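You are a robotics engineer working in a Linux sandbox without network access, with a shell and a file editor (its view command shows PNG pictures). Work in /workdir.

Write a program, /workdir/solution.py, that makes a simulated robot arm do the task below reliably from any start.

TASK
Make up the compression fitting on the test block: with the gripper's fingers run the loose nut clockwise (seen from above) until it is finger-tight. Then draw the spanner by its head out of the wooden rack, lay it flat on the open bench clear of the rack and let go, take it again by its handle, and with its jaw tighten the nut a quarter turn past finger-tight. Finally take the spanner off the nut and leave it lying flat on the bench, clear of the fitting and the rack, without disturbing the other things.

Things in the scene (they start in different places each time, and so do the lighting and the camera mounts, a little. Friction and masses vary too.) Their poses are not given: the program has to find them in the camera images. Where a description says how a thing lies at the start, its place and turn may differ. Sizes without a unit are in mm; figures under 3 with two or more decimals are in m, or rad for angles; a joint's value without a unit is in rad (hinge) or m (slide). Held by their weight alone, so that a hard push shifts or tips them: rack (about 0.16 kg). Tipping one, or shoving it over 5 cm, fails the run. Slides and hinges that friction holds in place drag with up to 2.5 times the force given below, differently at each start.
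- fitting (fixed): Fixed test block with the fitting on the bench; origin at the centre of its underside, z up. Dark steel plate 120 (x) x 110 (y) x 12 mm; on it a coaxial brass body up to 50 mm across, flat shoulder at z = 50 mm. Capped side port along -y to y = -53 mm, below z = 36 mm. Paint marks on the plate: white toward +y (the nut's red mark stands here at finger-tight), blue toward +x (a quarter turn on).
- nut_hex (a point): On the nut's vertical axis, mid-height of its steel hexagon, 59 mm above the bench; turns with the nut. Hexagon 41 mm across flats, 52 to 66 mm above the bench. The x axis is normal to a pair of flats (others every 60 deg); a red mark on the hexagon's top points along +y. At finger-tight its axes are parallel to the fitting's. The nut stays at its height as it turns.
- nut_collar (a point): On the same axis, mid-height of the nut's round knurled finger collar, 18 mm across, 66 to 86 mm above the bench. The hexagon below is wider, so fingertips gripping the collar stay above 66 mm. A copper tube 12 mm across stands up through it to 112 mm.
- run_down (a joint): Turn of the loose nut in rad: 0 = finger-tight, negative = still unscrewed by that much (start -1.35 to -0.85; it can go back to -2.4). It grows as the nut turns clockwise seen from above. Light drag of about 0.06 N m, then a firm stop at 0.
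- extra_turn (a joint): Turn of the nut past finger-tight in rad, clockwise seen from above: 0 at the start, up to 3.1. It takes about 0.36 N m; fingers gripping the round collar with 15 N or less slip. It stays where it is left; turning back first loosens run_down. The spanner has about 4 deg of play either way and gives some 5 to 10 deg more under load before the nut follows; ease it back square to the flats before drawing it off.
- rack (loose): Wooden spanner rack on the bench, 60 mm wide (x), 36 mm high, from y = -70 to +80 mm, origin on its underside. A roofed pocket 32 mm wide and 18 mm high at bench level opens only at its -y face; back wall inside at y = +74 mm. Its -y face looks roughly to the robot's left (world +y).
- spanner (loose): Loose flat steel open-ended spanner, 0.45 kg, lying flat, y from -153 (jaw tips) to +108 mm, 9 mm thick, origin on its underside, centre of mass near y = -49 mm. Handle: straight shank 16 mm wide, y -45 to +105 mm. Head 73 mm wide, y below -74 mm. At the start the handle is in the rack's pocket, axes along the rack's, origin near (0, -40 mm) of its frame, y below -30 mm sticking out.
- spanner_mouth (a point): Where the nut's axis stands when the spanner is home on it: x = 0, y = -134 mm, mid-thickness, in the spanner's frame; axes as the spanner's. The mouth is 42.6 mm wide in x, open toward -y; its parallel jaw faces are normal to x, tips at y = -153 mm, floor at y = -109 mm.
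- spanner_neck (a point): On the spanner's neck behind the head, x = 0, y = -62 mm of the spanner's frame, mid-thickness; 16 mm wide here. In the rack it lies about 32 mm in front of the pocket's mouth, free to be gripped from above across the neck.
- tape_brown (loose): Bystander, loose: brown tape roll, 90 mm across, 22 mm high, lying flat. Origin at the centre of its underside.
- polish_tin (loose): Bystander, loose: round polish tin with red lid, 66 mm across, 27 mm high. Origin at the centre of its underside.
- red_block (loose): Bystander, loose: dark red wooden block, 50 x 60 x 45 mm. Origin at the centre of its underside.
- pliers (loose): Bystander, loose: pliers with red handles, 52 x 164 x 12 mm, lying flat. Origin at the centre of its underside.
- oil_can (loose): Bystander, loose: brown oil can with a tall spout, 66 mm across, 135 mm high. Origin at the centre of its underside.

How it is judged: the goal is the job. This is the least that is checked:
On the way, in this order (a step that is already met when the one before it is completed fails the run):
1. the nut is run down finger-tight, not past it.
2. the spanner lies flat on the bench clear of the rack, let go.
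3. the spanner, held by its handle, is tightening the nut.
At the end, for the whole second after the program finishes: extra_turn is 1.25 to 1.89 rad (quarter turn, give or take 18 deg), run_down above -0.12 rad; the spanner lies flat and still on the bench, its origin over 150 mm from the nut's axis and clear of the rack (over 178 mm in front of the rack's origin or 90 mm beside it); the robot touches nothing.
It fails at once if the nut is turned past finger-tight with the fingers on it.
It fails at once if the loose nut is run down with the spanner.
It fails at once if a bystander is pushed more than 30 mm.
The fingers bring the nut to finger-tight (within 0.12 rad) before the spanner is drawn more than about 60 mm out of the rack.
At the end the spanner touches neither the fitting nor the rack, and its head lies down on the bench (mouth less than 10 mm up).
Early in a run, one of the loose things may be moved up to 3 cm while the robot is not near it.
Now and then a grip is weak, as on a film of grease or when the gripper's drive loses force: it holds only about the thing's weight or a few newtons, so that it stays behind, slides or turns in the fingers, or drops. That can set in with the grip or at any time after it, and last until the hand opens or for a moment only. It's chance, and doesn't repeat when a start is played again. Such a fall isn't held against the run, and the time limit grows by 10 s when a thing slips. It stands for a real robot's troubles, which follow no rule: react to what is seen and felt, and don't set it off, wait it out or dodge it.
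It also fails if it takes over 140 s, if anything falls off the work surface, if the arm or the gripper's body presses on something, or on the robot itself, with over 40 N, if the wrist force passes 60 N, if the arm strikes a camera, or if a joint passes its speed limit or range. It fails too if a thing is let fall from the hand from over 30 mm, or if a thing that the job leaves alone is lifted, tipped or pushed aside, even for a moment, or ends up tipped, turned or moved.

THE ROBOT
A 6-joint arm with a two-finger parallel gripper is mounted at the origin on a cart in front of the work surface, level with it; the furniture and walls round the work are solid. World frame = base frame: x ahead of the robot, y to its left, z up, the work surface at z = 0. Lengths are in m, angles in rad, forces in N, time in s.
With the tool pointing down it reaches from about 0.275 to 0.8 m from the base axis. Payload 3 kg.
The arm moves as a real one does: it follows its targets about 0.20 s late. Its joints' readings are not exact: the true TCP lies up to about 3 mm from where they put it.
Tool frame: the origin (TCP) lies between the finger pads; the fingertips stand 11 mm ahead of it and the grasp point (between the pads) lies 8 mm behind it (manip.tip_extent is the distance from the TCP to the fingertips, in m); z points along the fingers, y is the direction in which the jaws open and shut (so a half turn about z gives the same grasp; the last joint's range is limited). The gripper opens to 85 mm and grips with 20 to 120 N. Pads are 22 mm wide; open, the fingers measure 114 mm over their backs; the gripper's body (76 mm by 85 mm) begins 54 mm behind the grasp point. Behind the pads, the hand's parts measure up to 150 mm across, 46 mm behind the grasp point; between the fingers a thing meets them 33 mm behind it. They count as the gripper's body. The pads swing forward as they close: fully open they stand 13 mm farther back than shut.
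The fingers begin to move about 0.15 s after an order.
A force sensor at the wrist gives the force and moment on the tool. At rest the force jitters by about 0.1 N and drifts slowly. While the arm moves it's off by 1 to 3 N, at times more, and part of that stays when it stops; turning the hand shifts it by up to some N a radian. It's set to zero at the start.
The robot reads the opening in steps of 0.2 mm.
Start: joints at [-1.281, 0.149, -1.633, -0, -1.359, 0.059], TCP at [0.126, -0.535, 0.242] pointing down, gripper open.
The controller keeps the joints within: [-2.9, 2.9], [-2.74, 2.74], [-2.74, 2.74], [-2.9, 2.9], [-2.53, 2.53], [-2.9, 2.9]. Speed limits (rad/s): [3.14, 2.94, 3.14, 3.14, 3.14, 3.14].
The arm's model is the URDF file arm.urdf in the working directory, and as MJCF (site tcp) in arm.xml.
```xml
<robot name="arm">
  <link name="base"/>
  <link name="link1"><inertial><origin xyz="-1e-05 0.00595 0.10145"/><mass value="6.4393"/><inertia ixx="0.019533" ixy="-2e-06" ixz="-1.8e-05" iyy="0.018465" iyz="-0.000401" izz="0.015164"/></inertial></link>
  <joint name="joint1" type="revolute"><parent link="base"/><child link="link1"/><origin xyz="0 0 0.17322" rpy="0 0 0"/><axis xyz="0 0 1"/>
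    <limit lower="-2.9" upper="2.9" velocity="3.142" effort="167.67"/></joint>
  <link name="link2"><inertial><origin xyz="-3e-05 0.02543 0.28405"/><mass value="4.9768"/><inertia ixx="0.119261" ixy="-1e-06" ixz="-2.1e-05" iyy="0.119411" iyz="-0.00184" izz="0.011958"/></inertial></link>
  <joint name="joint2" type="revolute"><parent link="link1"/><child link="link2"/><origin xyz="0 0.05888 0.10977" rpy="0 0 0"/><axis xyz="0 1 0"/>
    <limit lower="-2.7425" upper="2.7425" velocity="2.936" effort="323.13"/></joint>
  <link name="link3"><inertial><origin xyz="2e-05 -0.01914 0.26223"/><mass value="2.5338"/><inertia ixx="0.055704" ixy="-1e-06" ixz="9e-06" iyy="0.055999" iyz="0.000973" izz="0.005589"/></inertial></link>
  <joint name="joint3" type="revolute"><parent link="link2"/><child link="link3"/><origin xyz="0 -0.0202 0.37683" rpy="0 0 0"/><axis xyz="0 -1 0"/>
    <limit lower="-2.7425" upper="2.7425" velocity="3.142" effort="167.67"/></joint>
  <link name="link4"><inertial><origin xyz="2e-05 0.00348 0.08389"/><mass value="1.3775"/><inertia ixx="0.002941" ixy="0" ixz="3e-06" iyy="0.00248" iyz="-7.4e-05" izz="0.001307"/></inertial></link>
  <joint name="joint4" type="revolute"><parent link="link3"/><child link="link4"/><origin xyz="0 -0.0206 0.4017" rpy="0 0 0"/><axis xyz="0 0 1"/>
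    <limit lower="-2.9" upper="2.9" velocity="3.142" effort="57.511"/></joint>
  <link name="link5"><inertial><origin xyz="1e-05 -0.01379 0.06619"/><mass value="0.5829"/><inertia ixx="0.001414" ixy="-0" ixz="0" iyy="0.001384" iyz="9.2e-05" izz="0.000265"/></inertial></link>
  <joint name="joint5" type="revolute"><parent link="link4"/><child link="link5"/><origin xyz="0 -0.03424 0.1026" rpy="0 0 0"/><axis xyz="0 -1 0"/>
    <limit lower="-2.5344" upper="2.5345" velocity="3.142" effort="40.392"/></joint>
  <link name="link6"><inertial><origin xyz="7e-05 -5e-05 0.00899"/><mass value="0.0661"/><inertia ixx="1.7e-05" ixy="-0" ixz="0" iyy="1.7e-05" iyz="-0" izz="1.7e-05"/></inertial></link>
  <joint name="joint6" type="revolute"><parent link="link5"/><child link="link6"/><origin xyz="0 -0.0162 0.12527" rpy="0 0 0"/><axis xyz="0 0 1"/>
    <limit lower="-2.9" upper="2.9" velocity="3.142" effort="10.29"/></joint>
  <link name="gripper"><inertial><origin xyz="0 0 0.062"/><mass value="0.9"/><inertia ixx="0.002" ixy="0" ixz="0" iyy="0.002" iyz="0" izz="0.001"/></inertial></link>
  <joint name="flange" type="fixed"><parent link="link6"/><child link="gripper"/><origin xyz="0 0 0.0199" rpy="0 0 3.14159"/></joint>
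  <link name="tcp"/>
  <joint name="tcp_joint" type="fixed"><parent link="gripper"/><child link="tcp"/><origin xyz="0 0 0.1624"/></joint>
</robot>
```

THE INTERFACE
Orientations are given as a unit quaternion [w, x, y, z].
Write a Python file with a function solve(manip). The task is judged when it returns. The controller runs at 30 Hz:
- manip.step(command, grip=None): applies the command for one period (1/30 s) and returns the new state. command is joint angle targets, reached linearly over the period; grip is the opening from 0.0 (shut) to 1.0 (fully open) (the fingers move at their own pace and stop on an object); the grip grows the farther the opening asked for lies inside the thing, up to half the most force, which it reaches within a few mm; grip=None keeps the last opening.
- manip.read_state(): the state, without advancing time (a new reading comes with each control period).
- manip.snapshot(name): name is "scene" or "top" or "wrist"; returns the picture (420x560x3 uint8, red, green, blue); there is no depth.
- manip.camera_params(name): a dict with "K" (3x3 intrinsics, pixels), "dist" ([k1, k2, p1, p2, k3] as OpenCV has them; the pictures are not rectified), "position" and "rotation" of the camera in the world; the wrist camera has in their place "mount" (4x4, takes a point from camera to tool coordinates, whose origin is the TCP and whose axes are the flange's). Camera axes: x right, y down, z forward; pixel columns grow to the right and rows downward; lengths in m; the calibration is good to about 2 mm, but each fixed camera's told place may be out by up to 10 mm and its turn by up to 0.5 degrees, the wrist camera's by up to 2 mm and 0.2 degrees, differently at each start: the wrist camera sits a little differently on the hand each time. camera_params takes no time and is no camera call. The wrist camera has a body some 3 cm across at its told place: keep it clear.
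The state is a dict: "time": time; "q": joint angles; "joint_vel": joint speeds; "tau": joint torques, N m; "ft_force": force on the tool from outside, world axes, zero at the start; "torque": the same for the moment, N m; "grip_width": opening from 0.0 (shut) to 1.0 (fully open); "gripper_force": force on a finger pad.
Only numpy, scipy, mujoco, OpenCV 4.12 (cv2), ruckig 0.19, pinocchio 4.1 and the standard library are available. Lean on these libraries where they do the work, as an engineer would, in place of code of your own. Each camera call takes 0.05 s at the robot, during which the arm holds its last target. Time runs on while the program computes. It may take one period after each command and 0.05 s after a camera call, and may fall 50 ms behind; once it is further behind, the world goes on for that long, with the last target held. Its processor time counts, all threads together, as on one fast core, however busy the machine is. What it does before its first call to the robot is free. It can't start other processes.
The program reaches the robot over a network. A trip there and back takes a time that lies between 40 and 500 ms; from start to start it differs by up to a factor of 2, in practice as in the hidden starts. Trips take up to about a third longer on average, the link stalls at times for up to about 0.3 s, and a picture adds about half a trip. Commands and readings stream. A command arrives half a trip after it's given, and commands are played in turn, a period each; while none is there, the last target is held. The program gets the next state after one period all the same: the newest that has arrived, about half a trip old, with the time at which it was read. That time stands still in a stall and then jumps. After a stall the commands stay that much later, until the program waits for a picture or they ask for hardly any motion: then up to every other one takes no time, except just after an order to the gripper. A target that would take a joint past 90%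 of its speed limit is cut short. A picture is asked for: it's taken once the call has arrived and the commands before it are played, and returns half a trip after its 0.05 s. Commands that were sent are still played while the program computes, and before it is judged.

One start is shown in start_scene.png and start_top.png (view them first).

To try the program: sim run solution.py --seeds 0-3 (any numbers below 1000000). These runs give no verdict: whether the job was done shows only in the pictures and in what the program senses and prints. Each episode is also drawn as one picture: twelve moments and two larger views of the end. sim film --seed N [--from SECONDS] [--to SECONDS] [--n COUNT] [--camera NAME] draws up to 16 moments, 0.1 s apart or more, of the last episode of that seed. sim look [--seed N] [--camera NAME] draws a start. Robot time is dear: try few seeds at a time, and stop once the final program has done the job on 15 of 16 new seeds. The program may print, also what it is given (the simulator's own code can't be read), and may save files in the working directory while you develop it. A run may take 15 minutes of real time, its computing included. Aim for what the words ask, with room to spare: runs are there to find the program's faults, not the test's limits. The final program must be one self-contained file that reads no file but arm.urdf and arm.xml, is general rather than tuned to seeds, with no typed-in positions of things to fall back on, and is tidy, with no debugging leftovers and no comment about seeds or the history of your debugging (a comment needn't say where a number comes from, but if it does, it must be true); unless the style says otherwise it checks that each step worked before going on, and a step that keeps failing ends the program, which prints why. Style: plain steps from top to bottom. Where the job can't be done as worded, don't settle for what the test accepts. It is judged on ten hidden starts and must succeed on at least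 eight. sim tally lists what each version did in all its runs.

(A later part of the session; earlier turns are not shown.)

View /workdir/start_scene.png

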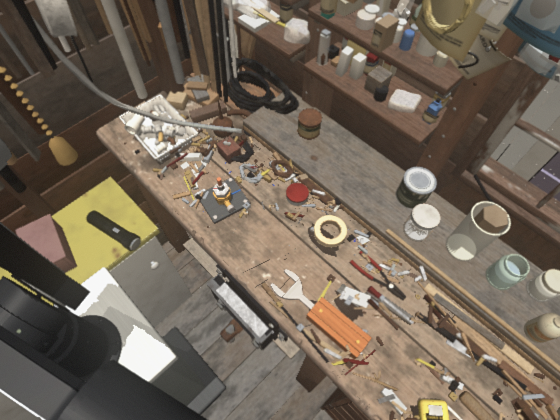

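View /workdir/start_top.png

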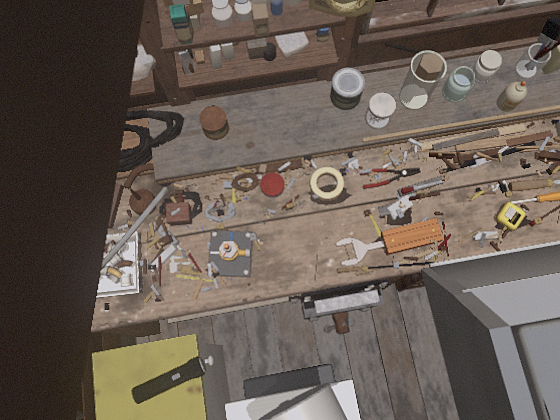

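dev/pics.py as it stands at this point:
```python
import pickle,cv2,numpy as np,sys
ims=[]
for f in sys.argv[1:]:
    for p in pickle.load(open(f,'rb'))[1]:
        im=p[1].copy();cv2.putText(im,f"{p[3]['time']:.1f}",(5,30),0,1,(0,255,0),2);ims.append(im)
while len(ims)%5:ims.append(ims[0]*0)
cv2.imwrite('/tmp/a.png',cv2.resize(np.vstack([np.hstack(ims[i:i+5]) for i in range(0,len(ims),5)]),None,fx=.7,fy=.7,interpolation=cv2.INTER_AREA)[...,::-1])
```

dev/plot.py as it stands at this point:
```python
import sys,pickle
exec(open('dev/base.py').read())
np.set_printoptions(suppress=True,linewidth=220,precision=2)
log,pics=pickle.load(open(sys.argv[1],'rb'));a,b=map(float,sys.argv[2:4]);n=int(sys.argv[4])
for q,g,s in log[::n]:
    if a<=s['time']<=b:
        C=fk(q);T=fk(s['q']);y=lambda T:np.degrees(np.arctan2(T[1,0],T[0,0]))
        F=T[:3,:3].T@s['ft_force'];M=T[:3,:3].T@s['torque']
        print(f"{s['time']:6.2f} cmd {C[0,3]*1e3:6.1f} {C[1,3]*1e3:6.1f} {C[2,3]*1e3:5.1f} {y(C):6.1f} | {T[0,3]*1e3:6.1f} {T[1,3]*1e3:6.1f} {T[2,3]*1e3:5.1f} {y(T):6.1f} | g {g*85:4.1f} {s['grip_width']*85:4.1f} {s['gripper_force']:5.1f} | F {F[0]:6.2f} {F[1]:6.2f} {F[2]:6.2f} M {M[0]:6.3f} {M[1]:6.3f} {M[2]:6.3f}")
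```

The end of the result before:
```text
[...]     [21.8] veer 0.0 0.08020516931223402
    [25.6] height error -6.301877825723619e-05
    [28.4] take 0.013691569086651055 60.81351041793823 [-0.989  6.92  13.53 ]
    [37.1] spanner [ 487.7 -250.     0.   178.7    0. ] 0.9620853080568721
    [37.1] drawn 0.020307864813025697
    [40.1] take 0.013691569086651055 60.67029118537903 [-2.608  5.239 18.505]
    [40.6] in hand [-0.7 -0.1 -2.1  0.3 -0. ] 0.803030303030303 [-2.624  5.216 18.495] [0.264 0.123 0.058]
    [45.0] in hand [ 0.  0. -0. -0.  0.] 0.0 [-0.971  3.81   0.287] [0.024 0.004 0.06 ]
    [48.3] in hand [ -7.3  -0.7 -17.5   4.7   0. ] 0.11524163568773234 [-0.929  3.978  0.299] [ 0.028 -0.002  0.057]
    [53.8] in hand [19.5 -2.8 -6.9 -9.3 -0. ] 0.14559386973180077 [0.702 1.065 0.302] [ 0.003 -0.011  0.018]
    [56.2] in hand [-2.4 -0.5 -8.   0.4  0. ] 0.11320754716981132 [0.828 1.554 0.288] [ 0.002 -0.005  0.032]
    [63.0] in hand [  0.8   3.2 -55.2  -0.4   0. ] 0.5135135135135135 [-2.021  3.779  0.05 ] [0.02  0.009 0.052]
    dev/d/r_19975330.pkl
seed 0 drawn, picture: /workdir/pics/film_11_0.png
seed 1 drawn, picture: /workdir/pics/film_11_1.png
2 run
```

```bash
cd /workdir; python dev/pics.py dev/d/r_19971357.pkl dev/d/r_19975330.pkl; python dev/plot.py dev/d/r_19971357.pkl 22 43 6;  python dev/plot.py dev/d/r_19975330.pkl 26 44 6
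```

View /tmp/a.png

```text
 22.13 cmd  471.5 -289.4  14.0   91.3 |  471.6 -289.5  28.9   91.3 | g 34.0 34.0   0.0 | F  -6.25  -1.97   0.16 M  0.065 -0.210 -0.063
 22.15 cmd  471.5 -289.4  14.0   91.3 |  471.5 -289.4  27.0   91.3 | g 34.0 34.0   0.0 | F  -5.96  -2.00   0.58 M  0.067 -0.204 -0.063
 22.52 cmd  471.5 -289.4  14.0   91.3 |  471.6 -289.5  14.7   91.3 | g 34.0 34.0   0.0 | F  -5.98  -1.95  -0.14 M  0.068 -0.202 -0.061
 22.68 cmd  471.5 -289.4  14.0   91.3 |  471.6 -289.5  14.4   91.3 | g 34.0 34.0   0.0 | F  -6.06  -1.90  -0.15 M  0.074 -0.199 -0.062
 22.92 cmd  471.5 -289.4  13.2   91.3 |  471.5 -289.4  14.1   91.3 | g 34.0 34.0   0.0 | F  -5.99  -1.93  -0.23 M  0.073 -0.198 -0.065
 23.13 cmd  471.5 -289.4  12.4   91.3 |  471.5 -289.4  14.0   91.3 | g 34.0 34.0   0.0 | F  -6.06  -1.87  -0.27 M  0.069 -0.207 -0.062
 23.32 cmd  471.5 -289.4  11.6   91.3 |  471.5 -289.4  13.7   91.3 | g 34.0 34.0   0.0 | F  -5.94  -1.97  -0.23 M  0.076 -0.203 -0.058
 23.52 cmd  471.5 -289.4  10.8   91.3 |  471.5 -289.4  12.9   91.3 | g 34.0 34.0   0.0 | F  -5.88  -1.99  -0.23 M  0.070 -0.205 -0.064
 23.73 cmd  471.5 -289.4  10.0   91.3 |  471.5 -289.4  12.1   91.3 | g 34.0 34.0   0.0 | F  -6.18  -2.09  -0.22 M  0.067 -0.211 -0.065
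 23.93 cmd  471.5 -289.4   9.2   91.3 |  471.5 -289.4  11.2   91.3 | g 34.0 34.0   0.0 | F  -6.11  -1.88  -0.05 M  0.075 -0.206 -0.058
 24.06 cmd  471.5 -289.4   8.4   91.3 |  471.5 -289.4  10.7   91.3 | g 34.0 34.0   0.0 | F  -6.09  -2.03   0.06 M  0.068 -0.205 -0.064
 24.33 cmd  471.5 -289.4   7.6   91.3 |  471.5 -289.4   9.8   91.3 | g 34.0 34.0   0.0 | F  -6.29  -1.90  -0.23 M  0.068 -0.209 -0.062
 24.50 cmd  471.5 -289.4   9.2   91.3 |  471.5 -289.4   9.5   91.3 | g 34.0 34.0   2.7 | F  -5.59  -2.61  -5.55 M  0.200 -0.072 -0.060
 24.73 cmd  471.5 -289.4  26.5   91.3 |  471.5 -289.4   9.5   91.3 | g 34.0 34.0   2.7 | F  -5.53  -2.73  -5.62 M  0.205 -0.072 -0.064
 24.87 cmd  471.5 -289.4  27.4   91.3 |  471.5 -289.4   9.4   91.3 | g 34.0 34.0  11.0 | F  -2.92  -5.28 -22.13 M  0.723  0.427 -0.061
 25.13 cmd  471.5 -289.4  27.2   91.3 |  471.5 -289.4   9.4   91.3 | g 34.0 34.0  11.0 | F  -2.79  -5.27 -22.19 M  0.728  0.434 -0.059
 25.32 cmd  471.5 -289.4  17.7   91.3 |  469.8 -288.5  13.3   91.3 | g 34.0 34.0   0.0 | F  -5.94  -2.47   0.25 M  0.079 -0.199 -0.063
 25.49 cmd  471.5 -289.4  12.4   91.3 |  469.4 -288.3  21.9   91.3 | g 34.0 34.0   0.0 | F  -5.86  -1.67  -0.36 M  0.070 -0.208 -0.063
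 25.73 cmd  471.5 -289.4  12.4   91.3 |  469.6 -288.4  23.7   91.3 | g 34.0 34.0   0.0 | F  -6.00  -2.35  -0.17 M  0.089 -0.199 -0.062
 25.78 cmd  471.5 -289.4  12.4   91.3 |  470.2 -288.7  23.2   91.3 | g 34.0 34.0   0.0 | F  -5.71  -2.22  -0.46 M  0.088 -0.197 -0.063
 26.13 cmd  471.5 -289.4  12.4   91.3 |  471.1 -289.2  13.1   91.3 | g 34.0 34.0   0.0 | F  -6.16  -2.00  -0.02 M  0.072 -0.208 -0.060
 26.29 cmd  471.5 -289.4  12.4   91.3 |  471.2 -289.2  12.6   91.3 | g  0.0 34.0   0.0 | F  -6.08  -2.00   0.02 M  0.068 -0.210 -0.059
 26.49 cmd  471.5 -289.4  12.4   91.3 |  471.2 -289.2  12.3   91.3 | g  0.0 34.0   0.0 | F  -6.10  -2.01  -0.21 M  0.065 -0.208 -0.063
 26.72 cmd  471.5 -289.4  12.4   91.3 |  471.2 -289.2  12.2   91.3 | g  0.0 34.0   0.0 | F  -6.18  -2.02  -0.10 M  0.074 -0.208 -0.060
 26.92 cmd  471.5 -289.4  12.4   91.3 |  471.8 -289.6  12.8   91.3 | g  0.0 13.9  53.8 | F  -3.41  -6.31 -10.86 M  0.823  0.239 -0.017
 27.12 cmd  471.5 -289.4  12.6   91.3 |  472.0 -289.9  12.8   91.3 | g  0.0 13.7  59.1 | F  -6.11  -2.02   2.49 M  0.046 -0.196 -0.049
 27.32 cmd  471.5 -289.4  15.4   91.3 |  472.0 -289.9  12.8   91.3 | g  0.0 13.7  59.1 | F  -6.02  -2.02   2.47 M  0.049 -0.197 -0.041
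 27.51 cmd  471.4 -288.0  15.4   91.3 |  472.0 -289.9  12.8   91.3 | g  0.0 13.7  59.1 | F  -5.88  -1.81   2.38 M  0.044 -0.187 -0.043
 27.68 cmd  471.1 -281.1  15.4   91.3 |  472.0 -289.9  12.8   91.3 | g  0.0 13.7  59.1 | F  -6.04  -1.94   2.56 M  0.045 -0.195 -0.046
 27.88 cmd  469.4 -273.8  15.4   92.2 |  472.0 -289.9  12.8   91.3 | g  0.0 13.7  59.1 | F  -6.07  -1.97   2.45 M  0.042 -0.191 -0.047
 28.12 cmd  467.8 -266.5  15.4   92.9 |  473.9 -286.8  15.6   91.5 | g  0.0 13.7  58.8 | F  -6.13  -1.51   4.52 M  0.020 -0.197 -0.063
 28.29 cmd  466.3 -259.2  15.4   93.5 |  471.8 -280.4  16.0   91.6 | g  0.0 13.7  58.8 | F  -5.99  -2.18   4.76 M  0.067 -0.147 -0.059
 28.42 cmd  464.7 -251.9  15.4   94.1 |  469.2 -275.1  15.6   92.0 | g  0.0 13.7  58.8 | F  -6.19  -2.53   4.48 M  0.074 -0.147 -0.058
 28.72 cmd  462.9 -244.6  15.4   94.8 |  467.1 -264.6  15.6   93.0 | g  0.0 13.7  58.8 | F  -5.75  -1.90   4.87 M  0.067 -0.138 -0.059
 28.92 cmd  460.8 -237.4  15.4   95.6 |  466.6 -261.0  15.6   93.3 | g  0.0 13.7  58.8 | F  -6.40  -2.18   4.87 M  0.069 -0.167 -0.055
 29.13 cmd  458.3 -230.3  15.4   96.6 |  465.4 -256.1  15.3   93.8 | g  0.0 13.7  58.8 | F  -6.34  -1.85   4.68 M  0.074 -0.168 -0.052
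 29.32 cmd  455.5 -223.2  15.4   97.6 |  464.0 -249.4  15.5   94.4 | g  0.0 13.7  58.8 | F  -6.45  -1.90   4.41 M  0.071 -0.159 -0.058
 29.49 cmd  454.1 -216.0  15.4   98.0 |  462.5 -243.4  15.5   95.0 | g  0.0 13.7  58.8 | F  -5.87  -2.26   4.77 M  0.075 -0.154 -0.052
 29.73 cmd  452.6 -208.7  15.4   98.4 |  459.8 -234.7  15.5   96.0 | g  0.0 13.7  58.8 | F  -5.96  -2.31   4.86 M  0.076 -0.151 -0.064
 29.93 cmd  451.1 -201.5  15.4   98.8 |  457.2 -227.9  15.5   97.0 | g  0.0 13.7  58.8 | F  -5.93  -2.01   5.20 M  0.088 -0.155 -0.059
 30.13 cmd  449.7 -194.3  15.4   99.2 |  455.0 -220.5  15.5   97.8 | g  0.0 13.7  58.8 | F  -6.06  -2.64   4.57 M  0.079 -0.150 -0.058
 30.32 cmd  448.2 -187.1  15.4   99.5 |  453.6 -213.5  15.5   98.3 | g  0.0 13.7  58.8 | F  -6.22  -2.35   4.86 M  0.078 -0.152 -0.066
 30.51 cmd  446.8 -179.9  15.4   99.9 |  452.2 -206.9  15.5   98.6 | g  0.0 13.7  58.8 | F  -6.12  -2.45   4.96 M  0.077 -0.161 -0.066
 30.70 cmd  444.5 -167.4  15.4  100.0 |  450.8 -200.0  15.5   98.9 | g  0.0 13.7  58.8 | F  -5.89  -2.55   4.73 M  0.076 -0.154 -0.063
 30.90 cmd  441.6 -151.7  15.4  100.1 |  449.3 -192.8  15.5   99.3 | g  0.0 13.7  58.8 | F  -6.22  -2.48   4.73 M  0.090 -0.159 -0.064
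 31.13 cmd  439.2 -138.3  15.4  100.1 |  447.6 -184.4  15.5   99.7 | g  0.0 13.7  58.8 | F  -6.32  -2.42   4.66 M  0.080 -0.148 -0.063
 31.30 cmd  439.0 -136.9  15.2  100.1 |  446.3 -177.3  15.4   99.9 | g  0.0 13.7  58.8 | F  -5.99  -2.32   4.91 M  0.077 -0.186 -0.066
 31.48 cmd  439.0 -136.9  12.4  100.1 |  444.0 -165.5  15.4  100.0 | g  0.0 13.7  58.8 | F  -6.02  -2.55   4.50 M  0.085 -0.161 -0.065
 31.73 cmd  439.0 -136.9  12.4  100.1 |  440.7 -145.7  15.5  100.1 | g  0.0 13.7  58.8 | F  -5.39  -2.33   4.35 M  0.085 -0.126 -0.070
 31.82 cmd  439.0 -136.9  12.4  100.1 |  439.9 -141.2  15.5  100.1 | g  0.0 13.7  58.8 | F  -5.58  -2.08   4.61 M  0.085 -0.109 -0.059
 32.09 cmd  439.0 -136.9  12.4  100.1 |  439.8 -137.2  14.8  100.1 | g  0.0 13.7  58.8 | F  -5.98  -2.34   4.86 M  0.089 -0.152 -0.061
 32.28 cmd  439.0 -136.9  12.4  100.1 |  440.1 -137.1  14.5  100.1 | g  0.0 13.7  58.8 | F  -6.05  -2.34   4.75 M  0.091 -0.150 -0.062
 32.52 cmd  439.0 -136.9  12.4  100.1 |  440.1 -137.0  14.3  100.1 | g  0.0 13.7  58.8 | F  -5.96  -2.52   4.62 M  0.099 -0.158 -0.068
 32.73 cmd  439.0 -136.9  12.4  100.1 |  439.3 -136.8  12.9  100.1 | g 34.0 13.7  58.8 | F  -6.06  -2.33   4.05 M  0.075 -0.215 -0.076
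 32.93 cmd  439.0 -136.9  12.4  100.1 |  439.3 -136.8  12.8  100.1 | g 34.0 13.7  59.5 | F  -6.09  -2.72  -1.64 M  0.144 -0.195 -0.061
 33.04 cmd  439.0 -136.9  12.4  100.1 |  439.2 -136.8  12.8  100.1 | g 34.0 13.7  59.5 | F  -6.06  -2.71  -1.47 M  0.139 -0.201 -0.070
 33.33 cmd  439.0 -136.9  12.4  100.1 |  439.0 -136.7  12.3  100.1 | g 34.0 34.0   0.0 | F  -6.09  -2.31  -0.23 M  0.085 -0.203 -0.065
 33.50 cmd  439.0 -136.9  13.8  100.1 |  439.0 -136.7  12.3  100.1 | g 34.0 34.0   0.0 | F  -6.08  -2.23  -0.41 M  0.086 -0.206 -0.062
 33.70 cmd  439.0 -136.9  39.5  100.1 |  439.0 -136.7  12.3  100.1 | g 34.0 34.0   0.0 | F  -6.08  -2.23  -0.37 M  0.087 -0.202 -0.064
 33.91 cmd  439.0 -136.9  69.5  100.1 |  439.0 -136.7  12.3  100.1 | g 34.0 34.0   0.0 | F  -6.14  -2.25  -0.24 M  0.081 -0.205 -0.066
 34.13 cmd  439.0 -137.1  72.9  100.1 |  435.9 -136.0  18.6  100.1 | g 34.0 34.0   0.0 | F  -6.29  -2.67   0.81 M  0.082 -0.202 -0.063
 34.33 cmd  441.7 -146.5  95.1  100.1 |  434.8 -135.7  47.8  100.1 | g 34.0 34.0   0.0 | F  -5.81  -2.38   0.28 M  0.077 -0.208 -0.062
 34.39 cmd  443.3 -159.9 128.5  100.1 |  435.7 -135.9  55.8  100.1 | g 34.0 34.0   0.0 | F  -6.16  -3.17  -0.22 M  0.083 -0.204 -0.054
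 34.69 cmd  443.4 -161.5 132.4  100.1 |  439.2 -136.8  75.6  100.2 | g 34.0 34.0   0.0 | F  -5.94  -2.69  -0.26 M  0.095 -0.197 -0.062
 34.91 cmd  443.4 -161.5 132.4  100.1 |  441.2 -142.4  90.4  100.4 | g 34.0 34.0   0.0 | F  -5.01  -2.95   0.69 M  0.081 -0.183 -0.058
 35.12 cmd  443.4 -161.5 132.4  100.1 |  444.1 -156.1 121.5  100.2 | g 34.0 34.0   0.0 | F  -6.73  -2.07  -0.74 M  0.075 -0.214 -0.060
 35.29 cmd  443.4 -161.5 132.4  100.1 |  443.7 -160.4 130.2  100.1 | g 34.0 34.0   0.0 | F  -5.96  -2.86  -0.41 M  0.084 -0.210 -0.066
 35.52 cmd  443.4 -161.5 132.4  100.1 |  443.1 -161.4 131.7  100.1 | g 34.0 34.0   0.0 | F  -6.10  -2.41  -0.14 M  0.084 -0.204 -0.060
 36.27 cmd  443.8 -163.4 122.5  100.1 |  443.3 -161.7 132.4  100.1 | g 34.0 34.0   0.0 | F  -5.96  -2.43  -0.15 M  0.084 -0.200 -0.064
 36.48 cmd  445.4 -170.9  83.4  100.3 |  443.3 -161.7 132.4  100.1 | g 34.0 34.0   0.0 | F  -6.06  -2.50  -0.01 M  0.086 -0.198 -0.061
 36.68 cmd  446.5 -175.6  58.4  100.3 |  443.2 -162.2 132.4  100.2 | g 34.0 34.0   0.0 | F  -5.76  -2.87   0.11 M  0.114 -0.183 -0.058
 36.88 cmd  446.5 -175.8  56.6  100.3 |  449.1 -166.9 118.8  100.2 | g 34.0 34.0   0.0 | F  -6.18  -2.84  -0.94 M  0.070 -0.198 -0.067
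 37.04 cmd  446.5 -175.8  40.9  100.3 |  448.8 -172.0  87.6  100.3 | g 34.0 34.0   0.0 | F  -7.01  -2.33   0.31 M  0.087 -0.202 -0.063
 37.28 cmd  446.5 -175.8  18.5  100.3 |  447.4 -175.8  62.1  100.3 | g 34.0 34.0   0.0 | F  -6.15  -2.45   0.37 M  0.094 -0.202 -0.065
 37.46 cmd  446.5 -175.8  12.4  100.3 |  447.6 -176.2  54.1  100.3 | g 34.0 34.0   0.0 | F  -6.28  -2.56  -0.48 M  0.086 -0.201 -0.055
 37.67 cmd  446.5 -175.8  12.4  100.3 |  446.8 -176.0  33.8  100.4 | g 34.0 34.0   0.0 | F  -6.21  -2.51  -0.28 M  0.095 -0.201 -0.065
 37.83 cmd  446.5 -175.8  12.4  100.3 |  446.3 -175.9  19.8  100.4 | g 34.0 34.0   0.0 | F  -5.80  -2.52  -0.06 M  0.085 -0.199 -0.062
 38.08 cmd  446.5 -175.8  12.4  100.3 |  446.4 -176.0  13.2  100.4 | g 34.0 34.0   0.0 | F  -5.75  -2.53  -0.28 M  0.083 -0.199 -0.064
 38.27 cmd  446.5 -175.8  12.4  100.3 |  446.7 -176.0  12.8  100.4 | g 34.0 34.0   0.0 | F  -6.04  -2.45  -0.05 M  0.085 -0.206 -0.066
 38.45 cmd  446.5 -175.8  12.4  100.3 |  446.6 -176.0  12.6  100.4 | g  0.0 34.0   0.0 | F  -5.96  -2.41  -0.18 M  0.087 -0.206 -0.064
 38.67 cmd  446.5 -175.8  12.4  100.3 |  446.6 -175.8  12.5  100.3 | g  0.0 34.0   0.0 | F  -5.83  -2.35  -0.09 M  0.081 -0.199 -0.065
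 38.80 cmd  446.5 -175.8  12.4  100.3 |  446.6 -175.7  12.4  100.3 | g  0.0 26.8   0.0 | F  -5.94  -2.32  -0.15 M  0.079 -0.206 -0.061
 39.08 cmd  446.5 -175.8  12.4  100.3 |  446.7 -175.7  12.4  100.3 | g  0.0 13.7  60.1 | F  -4.83  -2.42  -3.14 M  0.122  0.009 -0.033
 39.27 cmd  446.5 -175.8  12.4  100.3 |  446.6 -175.7  12.4  100.3 | g  0.0 15.5  12.3 | F  -5.75  -2.07   0.90 M  0.024 -0.195 -0.040
 39.42 cmd  446.5 -175.8  12.4  100.3 |  446.6 -175.7  12.4  100.3 | g  0.0 15.5  12.2 | F  -5.78  -2.07   0.84 M  0.030 -0.191 -0.036
 39.65 cmd  446.5 -175.8  12.4  100.3 |  446.6 -175.7  12.4  100.3 | g  0.0 15.5  12.2 | F  -5.76  -2.16   0.96 M  0.021 -0.196 -0.043
 40.42 cmd  446.5 -175.8  12.4  100.3 |  446.6 -175.7  12.4  100.3 | g  0.0 15.5  12.2 | F  -5.72  -2.05   0.86 M  0.023 -0.191 -0.046
 40.62 cmd  446.5 -175.8  20.0  100.3 |  446.6 -175.7  12.4  100.3 | g  0.0 15.5  12.2 | F  -5.68  -2.04   1.02 M  0.024 -0.196 -0.046
 40.82 cmd  446.5 -175.8  42.5  100.3 |  446.6 -175.7  12.4  100.3 | g  0.0 15.5  12.2 | F  -5.68  -1.84   0.85 M  0.027 -0.194 -0.043
 40.99 cmd  446.5 -175.8  63.0  100.3 |  446.6 -175.7  12.4  100.3 | g  0.0 15.5  12.2 | F  -5.80  -2.08   1.00 M  0.027 -0.187 -0.042
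 41.22 cmd  446.5 -175.8  67.4  100.3 |  442.8 -174.5  24.1  100.3 | g  0.0  8.5   0.0 | F  -6.00  -2.65  -0.05 M  0.073 -0.206 -0.062
 41.42 cmd  450.6 -178.9  67.4  100.6 |  444.7 -175.0  49.5  100.3 | g  0.0  0.0   0.0 | F  -6.05  -1.80   0.53 M  0.078 -0.196 -0.062
 41.62 cmd  468.4 -189.8  67.4  101.8 |  446.5 -175.6  63.8  100.3 | g  0.0  0.0   0.0 | F  -6.12  -2.37  -0.11 M  0.076 -0.206 -0.065
 41.83 cmd  489.7 -197.9  67.4  103.2 |  447.9 -176.4  67.6  100.4 | g  0.0  0.0   0.0 | F  -5.69  -3.24   0.48 M  0.108 -0.179 -0.060
 42.02 cmd  511.1 -201.6  67.4  104.6 |  460.0 -184.1  71.1  101.2 | g  0.0  0.0   0.0 | F  -5.77  -2.72   0.02 M  0.104 -0.189 -0.059
 42.23 cmd  531.6 -201.1  67.4  106.0 |  477.8 -193.2  68.4  102.4 | g  0.0  0.0   0.0 | F  -5.72  -1.95  -0.31 M  0.103 -0.200 -0.058
 42.36 cmd  550.5 -197.0  67.4  107.4 |  490.6 -197.8  68.0  103.2 | g  0.0  0.0   0.0 | F  -6.17  -2.39   0.22 M  0.094 -0.190 -0.060
 42.62 cmd  567.0 -189.7  67.4  108.8 |  515.5 -204.8  67.6  104.6 | g  0.0  0.0   0.0 | F  -6.07  -2.72  -0.32 M  0.103 -0.208 -0.051
 42.77 cmd  580.7 -180.1  67.4  110.2 |  531.8 -202.6  67.5  105.9 | g  0.0  0.0   0.0 | F  -6.17  -2.42   0.26 M  0.096 -0.206 -0.053
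 43.00 cmd  591.0 -169.2  67.4  111.6 |  553.3 -195.7  67.4  107.6 | g  0.0  0.0   0.0 | F  -5.78  -2.70  -0.40 M  0.106 -0.196 -0.058
 26.12 cmd  482.6 -337.7  27.4   88.9 |  482.6 -337.7   9.4   88.9 | g 34.0 34.0  11.6 | F   7.71  -5.63 -23.41 M  0.724  0.737 -0.048
 26.29 cmd  482.6 -337.7  25.5   88.9 |  481.2 -336.8  12.7   88.9 | g 34.0 34.0   0.0 | F   3.79  -1.92   0.38 M  0.009  0.025 -0.049
 26.51 cmd  482.6 -337.7  14.2   88.9 |  480.7 -336.5  22.9   88.9 | g 34.0 34.0   0.0 | F   3.91  -2.27   0.11 M  0.007  0.020 -0.050
 26.73 cmd  482.6 -337.7  12.4   88.9 |  480.6 -336.5  24.8   88.9 | g 34.0 34.0   0.0 | F   3.79  -2.21   0.15 M  0.012  0.024 -0.050
 26.80 cmd  482.6 -337.7  12.4   88.9 |  481.0 -336.7  25.1   88.9 | g 34.0 34.0   0.0 | F   3.61  -2.35  -0.11 M  0.010  0.021 -0.040
 27.09 cmd  482.6 -337.7  12.4   88.9 |  483.2 -338.1  17.3   88.9 | g 34.0 34.0   0.0 | F   3.87  -2.30   0.03 M  0.013  0.022 -0.051
 27.32 cmd  482.6 -337.7  12.4   88.9 |  483.0 -337.9  13.6   88.9 | g 34.0 34.0   0.0 | F   3.74  -2.10  -0.17 M  0.012  0.024 -0.052
 27.52 cmd  482.6 -337.7  12.4   88.9 |  483.1 -338.0  13.1   88.9 | g 34.0 34.0   0.0 | F   3.73  -2.33  -0.12 M  0.013  0.032 -0.055
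 27.68 cmd  482.6 -337.7  12.4   88.9 |  483.1 -338.0  12.9   88.9 | g  0.0 34.0   0.0 | F   3.70  -2.11  -0.12 M  0.007  0.020 -0.054
 27.93 cmd  482.6 -337.7  12.4   88.9 |  483.1 -338.0  12.9   88.9 | g  0.0 34.0   0.0 | F   3.88  -2.11  -0.16 M  0.013  0.022 -0.057
 28.11 cmd  482.6 -337.7  12.4   88.9 |  483.1 -338.0  12.8   88.9 | g  0.0 34.0   0.0 | F   3.74  -2.21  -0.20 M  0.018  0.026 -0.053
 28.32 cmd  482.6 -337.7  12.4   88.9 |  483.2 -338.2  13.0   88.9 | g  0.0 13.7  60.8 | F   7.12  -0.95 -14.60 M -0.176  0.657  0.006
 28.52 cmd  482.6 -337.7  13.1   88.9 |  483.2 -338.2  13.0   88.9 | g  0.0 13.7  60.9 | F   7.50  -0.84 -14.36 M -0.230  0.717 -0.000
 28.73 cmd  482.6 -337.7  15.4   88.9 |  483.2 -338.2  13.0   88.9 | g  0.0 13.7  60.8 | F   7.40  -0.97 -14.28 M -0.234  0.719  0.013
 28.89 cmd  482.6 -335.4  15.4   88.9 |  483.2 -338.2  13.0   88.9 | g  0.0 13.7  60.8 | F   7.45  -0.81 -14.40 M -0.226  0.724  0.002
 29.09 cmd  482.8 -328.2  15.4   88.9 |  483.2 -338.2  13.0   88.9 | g  0.0 13.7  60.9 | F   7.43  -0.76 -14.37 M -0.235  0.724  0.002
 29.31 cmd  483.1 -320.9  15.4   88.8 |  483.2 -338.1  13.0   88.9 | g  0.0 13.7  60.5 | F   0.93  -5.21 -11.41 M  0.551 -0.454 -0.008
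 29.52 cmd  483.3 -313.5  15.4   88.8 |  483.9 -333.8  13.0   88.9 | g  0.0 13.7  60.4 | F   0.41  -1.73 -10.21 M -0.082 -0.602 -0.044
 29.73 cmd  483.5 -306.1  15.4   88.8 |  483.8 -326.7  13.0   88.8 | g  0.0 13.7  60.4 | F   0.49  -2.26 -10.28 M  0.014 -0.605 -0.055
 29.92 cmd  483.7 -298.8  15.4   88.8 |  483.9 -320.5  13.0   88.8 | g  0.0 13.7  60.3 | F   0.05  -2.23 -10.02 M -0.020 -0.592 -0.056
 30.10 cmd  484.0 -291.4  15.4   88.8 |  484.1 -314.7  13.0   88.8 | g  0.0 13.7  60.3 | F   0.57  -2.38 -10.00 M -0.008 -0.590 -0.054
 30.32 cmd  484.2 -284.1  15.4   88.8 |  484.4 -306.8  13.0   88.8 | g  0.0 13.7  60.3 | F   0.59  -2.15  -9.75 M -0.025 -0.580 -0.054
 30.52 cmd  484.4 -276.7  15.4   88.7 |  484.6 -299.2  13.0   88.8 | g  0.0 13.7  60.3 | F   0.33  -2.17  -9.50 M -0.020 -0.578 -0.052
 30.66 cmd  484.6 -269.3  15.4   88.7 |  484.8 -294.2  13.0   88.8 | g  0.0 13.7  60.3 | F   0.58  -2.25  -9.56 M -0.027 -0.573 -0.056
 30.93 cmd  484.9 -262.0  15.4   88.7 |  485.1 -284.4  13.0   88.8 | g  0.0 13.7  60.3 | F   0.38  -1.98  -9.11 M -0.025 -0.559 -0.059
 31.04 cmd  485.1 -254.6  15.4   88.7 |  485.2 -280.1  13.0   88.7 | g  0.0 13.7  60.2 | F   0.49  -2.36  -9.15 M -0.031 -0.563 -0.055
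 31.32 cmd  485.3 -247.3  15.4   88.7 |  485.5 -269.6  13.0   88.7 | g  0.0 13.7  60.2 | F   0.71  -2.44  -8.95 M -0.023 -0.545 -0.058
 31.52 cmd  485.5 -239.9  15.4   88.7 |  485.7 -262.5  13.0   88.7 | g  0.0 13.7  60.2 | F   0.77  -2.26  -9.08 M -0.033 -0.539 -0.054
 31.70 cmd  485.8 -232.5  15.4   88.6 |  485.9 -255.7  13.0   88.7 | g  0.0 13.7  60.2 | F   0.48  -2.59  -8.85 M -0.033 -0.537 -0.046
 31.93 cmd  486.1 -220.6  15.4   88.6 |  486.2 -247.1  13.0   88.7 | g  0.0 13.7  60.2 | F   0.81  -2.22  -8.54 M -0.028 -0.528 -0.055
 32.07 cmd  486.5 -204.6  15.4   88.6 |  486.3 -242.2  13.0   88.7 | g  0.0 13.7  60.2 | F   0.70  -2.14  -8.26 M -0.026 -0.529 -0.052
 32.33 cmd  486.9 -190.4  15.4   88.6 |  486.7 -231.6  13.0   88.6 | g  0.0 13.7  60.2 | F   0.41  -2.21  -8.91 M -0.014 -0.577 -0.053
 32.52 cmd  487.0 -188.3  15.4   88.6 |  487.0 -219.8  13.0   88.6 | g  0.0 13.7  60.2 | F   0.56  -2.05  -8.36 M -0.038 -0.529 -0.056
 32.73 cmd  487.0 -188.3  12.5   88.6 |  487.4 -204.3  13.0   88.6 | g  0.0 13.7  60.1 | F   0.75  -2.17  -8.26 M -0.038 -0.496 -0.043
 32.93 cmd  487.0 -188.3  12.4   88.6 |  487.7 -192.7  13.0   88.6 | g  0.0 13.7  60.1 | F   1.32  -2.39  -8.27 M -0.020 -0.453 -0.054
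 33.13 cmd  487.0 -188.3  12.4   88.6 |  488.2 -190.4  13.0   88.6 | g  0.0 13.7  61.4 | F  -0.39  -5.63 -18.63 M  0.636 -0.707 -0.049
 33.28 cmd  487.0 -188.3  12.4   88.6 |  488.4 -190.3  12.9   88.6 | g  0.0 13.7  62.1 | F   0.41  -7.85 -24.81 M  1.085 -0.568 -0.049
 33.50 cmd  487.0 -188.3  12.4   88.6 |  488.5 -190.2  12.9   88.6 | g  0.0 13.7  62.3 | F   0.85  -8.58 -26.76 M  1.214 -0.496 -0.049
 33.73 cmd  487.0 -188.3  12.4   88.6 |  488.5 -190.2  12.9   88.6 | g  0.0 13.7  62.3 | F   0.87  -8.81 -26.91 M  1.240 -0.484 -0.043
 33.87 cmd  487.0 -188.3  12.4   88.6 |  488.5 -190.2  12.9   88.6 | g 34.0 13.7  62.3 | F   0.90  -8.78 -26.80 M  1.237 -0.481 -0.041
 34.10 cmd  487.0 -188.3  12.4   88.6 |  488.5 -190.2  12.9   88.6 | g 34.0 13.7  62.3 | F   0.98  -8.84 -26.89 M  1.236 -0.488 -0.042
 34.33 cmd  487.0 -188.3  12.4   88.6 |  488.6 -190.2  12.7   88.6 | g 34.0 16.0   1.6 | F   1.50  -3.71  -3.61 M  0.226 -0.223 -0.053
 34.51 cmd  487.0 -188.3  12.4   88.6 |  487.4 -189.2  11.1   88.6 | g 34.0 34.0   0.0 | F   3.76  -2.10  -0.17 M  0.010  0.027 -0.049
 34.73 cmd  487.0 -188.3  13.8   88.6 |  486.3 -188.6  10.4   88.7 | g 34.0 34.0   0.0 | F   3.63  -2.12   0.02 M  0.010  0.025 -0.055
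 34.88 cmd  487.0 -188.3  39.5   88.6 |  486.7 -188.8  11.5   88.7 | g 34.0 34.0   0.0 | F   3.55  -2.12  -0.14 M  0.014  0.019 -0.054
 35.13 cmd  487.0 -188.3  69.5   88.6 |  487.3 -188.9  12.9   88.7 | g 34.0 34.0   0.0 | F   3.66  -2.30   0.08 M  0.011  0.027 -0.051
 35.33 cmd  487.0 -188.5  72.9   88.6 |  485.4 -188.1  24.9   88.6 | g 34.0 34.0   0.0 | F   3.58  -2.09   0.45 M  0.015  0.028 -0.052
 35.52 cmd  487.7 -198.7  96.5   88.6 |  484.6 -187.6  50.9   88.6 | g 34.0 34.0   0.0 | F   3.57  -1.78  -0.81 M  0.014  0.020 -0.054
 35.68 cmd  486.6 -212.1 129.5   88.6 |  487.2 -188.4  67.8   88.6 | g 34.0 34.0   0.0 | F   3.51  -1.95  -0.97 M  0.008  0.013 -0.053
 35.92 cmd  486.4 -213.3 132.4   88.6 |  487.7 -189.5  81.7   88.9 | g 34.0 34.0   0.0 | F   4.53  -2.52   0.07 M  0.004  0.068 -0.050
 36.12 cmd  486.4 -213.3 132.4   88.6 |  488.9 -202.5 113.0   88.9 | g 34.0 34.0   0.0 | F   3.30  -2.81  -0.31 M  0.000  0.009 -0.055
 36.27 cmd  486.4 -213.3 132.4   88.6 |  488.0 -209.9 128.2   88.7 | g 34.0 34.0   0.0 | F   3.62  -2.29  -0.42 M  0.003  0.011 -0.055
 36.44 cmd  486.4 -213.3 132.4   88.6 |  486.4 -212.4 131.0   88.6 | g 34.0 34.0   0.0 | F   3.59  -2.42  -0.11 M  0.017  0.023 -0.053
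 37.19 cmd  486.4 -213.4 132.1   88.6 |  486.4 -213.0 132.4   88.6 | g 34.0 34.0   0.0 | F   3.73  -2.16  -0.08 M  0.015  0.029 -0.052
 37.40 cmd  486.9 -217.9 111.6   88.6 |  486.4 -213.0 132.4   88.6 | g 34.0 34.0   0.0 | F   3.63  -2.04  -0.11 M  0.006  0.022 -0.050
 37.57 cmd  487.8 -227.0  71.2   88.7 |  486.4 -213.0 132.4   88.6 | g 34.0 34.0   0.0 | F   3.67  -2.10   0.02 M  0.013  0.019 -0.050
 37.73 cmd  488.1 -230.0  57.5   88.7 |  486.4 -213.4 132.4   88.6 | g 34.0 34.0   0.0 | F   4.32  -2.55  -0.05 M  0.044  0.045 -0.048
 37.98 cmd  488.1 -230.0  53.8   88.7 |  491.4 -222.0 105.5   88.6 | g 34.0 34.0   0.0 | F   4.29  -2.55  -0.31 M  0.021  0.024 -0.050
 38.16 cmd  488.1 -230.0  32.9   88.7 |  490.2 -227.9  73.8   88.6 | g 34.0 34.0   0.0 | F   3.79  -2.51   0.50 M  0.007  0.017 -0.048
 38.40 cmd  488.1 -230.0  14.3   88.7 |  488.9 -229.8  58.7   88.6 | g 34.0 34.0   0.0 | F   3.64  -2.23  -0.42 M  0.013  0.026 -0.051
 38.58 cmd  488.1 -230.0  12.4   88.7 |  489.2 -230.1  47.6   88.7 | g 34.0 34.0   0.0 | F   3.87  -2.03  -0.22 M  0.008  0.023 -0.052
 38.77 cmd  488.1 -230.0  12.4   88.7 |  488.3 -229.8  26.8   88.7 | g 34.0 34.0   0.0 | F   3.83  -2.18  -0.50 M  0.009  0.025 -0.055
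 38.92 cmd  488.1 -230.0  12.4   88.7 |  487.7 -229.6  16.4   88.6 | g 34.0 34.0   0.0 | F   3.77  -2.44   0.23 M  0.020  0.027 -0.049
 39.19 cmd  488.1 -230.0  12.4   88.7 |  488.4 -229.9  13.0   88.6 | g 34.0 34.0   0.0 | F   3.92  -2.16  -0.51 M  0.008  0.022 -0.055
 39.40 cmd  488.1 -230.0  12.4   88.7 |  488.2 -230.2  12.7   88.7 | g  0.0 34.0   0.0 | F   3.91  -2.26  -0.43 M  0.008  0.030 -0.054
 39.59 cmd  488.1 -230.0  12.4   88.7 |  488.2 -230.2  12.5   88.7 | g  0.0 34.0   0.0 | F   3.95  -2.16  -0.42 M  0.010  0.030 -0.054
 39.79 cmd  488.1 -230.0  12.4   88.7 |  488.1 -230.2  12.5   88.7 | g  0.0 26.8   0.0 | F   3.94  -2.06  -0.29 M  0.006  0.027 -0.054
 39.97 cmd  488.1 -230.0  12.4   88.7 |  488.3 -230.2  12.7   88.7 | g  0.0 13.7  60.7 | F   5.22  -2.73 -18.43 M  0.128  0.274 -0.060
 40.68 cmd  488.1 -230.0  12.6   88.7 |  488.3 -230.2  12.7   88.7 | g  0.0 13.7  60.7 | F   5.09  -2.82 -18.58 M  0.130  0.254 -0.057
 40.88 cmd  488.1 -230.0  23.2   88.7 |  488.3 -230.2  12.7   88.7 | g  0.0 13.7  60.7 | F   5.10  -2.78 -18.53 M  0.128  0.256 -0.058
 41.08 cmd  488.1 -230.0  46.5   88.7 |  488.3 -230.2  12.7   88.7 | g  0.0 13.7  60.7 | F   4.97  -2.67 -18.49 M  0.129  0.249 -0.058
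 41.28 cmd  488.1 -230.0  64.9   88.7 |  487.9 -230.1  12.9   88.7 | g  0.0 13.7  58.6 | F   4.28  -2.60   5.24 M  0.085  0.043 -0.024
 41.44 cmd  488.1 -230.0  67.4   88.7 |  484.2 -228.6  23.9   88.7 | g  0.0 13.7  58.6 | F   3.64  -2.46   4.55 M  0.026 -0.101 -0.052
 41.67 cmd  487.2 -222.8  67.4   87.4 |  486.5 -229.5  51.6   88.7 | g  0.0 13.7  58.7 | F   4.21  -2.23   4.60 M -0.018 -0.118 -0.059
 41.87 cmd  484.8 -201.5  67.4   83.8 |  487.7 -230.0  63.2   88.7 | g  0.0 13.7  58.7 | F   3.39  -2.24   4.47 M  0.019 -0.126 -0.054
 42.08 cmd  483.1 -178.4  67.4   79.9 |  487.8 -230.0  67.0   88.5 | g  0.0 13.7  50.0 | F   3.67  -2.78   3.10 M  0.053  0.046 -0.081
 42.27 cmd  482.4 -155.2  67.4   76.0 |  488.8 -223.5  71.0   86.2 | g  0.0  0.0   0.0 | F   3.18  -1.74  -0.70 M  0.011  0.004 -0.061
 42.47 cmd  482.7 -131.8  67.4   72.1 |  485.1 -202.4  70.8   82.8 | g  0.0  0.0   0.0 | F   3.19  -2.01  -0.05 M  0.008  0.023 -0.053
 42.64 cmd  484.0 -108.3  67.4   68.2 |  484.0 -182.5  70.9   79.5 | g  0.0  0.0   0.0 | F   3.13  -2.25  -0.20 M  0.014  0.022 -0.052
 42.90 cmd  486.3  -84.7  67.4   64.3 |  483.6 -153.3  70.9   74.6 | g  0.0  0.0   0.0 | F   3.59  -2.50  -0.03 M  0.013  0.020 -0.056
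 43.07 cmd  489.6  -61.2  67.4   60.4 |  484.1 -134.7  71.0   71.5 | g  0.0  0.0   0.0 | F   2.12  -2.54  -0.24 M  0.012  0.013 -0.057
 43.30 cmd  492.4  -45.7  67.4   57.8 |  486.0 -107.4  71.0   67.0 | g  0.0  0.0   0.0 | F   3.67  -2.91  -0.31 M  0.017  0.015 -0.062
 43.50 cmd  492.7  -44.4  67.4   57.6 |  488.8  -83.8  71.0   63.1 | g  0.0  0.0   0.0 | F   2.96  -2.76  -0.66 M  0.018  0.020 -0.055
 43.67 cmd  492.7  -44.4  67.4   57.6 |  491.6  -64.2  71.1   59.9 | g  0.0  0.0   0.0 | F   2.57  -2.86  -0.62 M  0.021  0.033 -0.052
 43.88 cmd  492.7  -44.4  67.4   57.6 |  493.7  -50.5  71.1   57.9 | g  0.0  0.0   0.0 | F   2.68  -2.87  -0.36 M  0.022  0.028 -0.054
```

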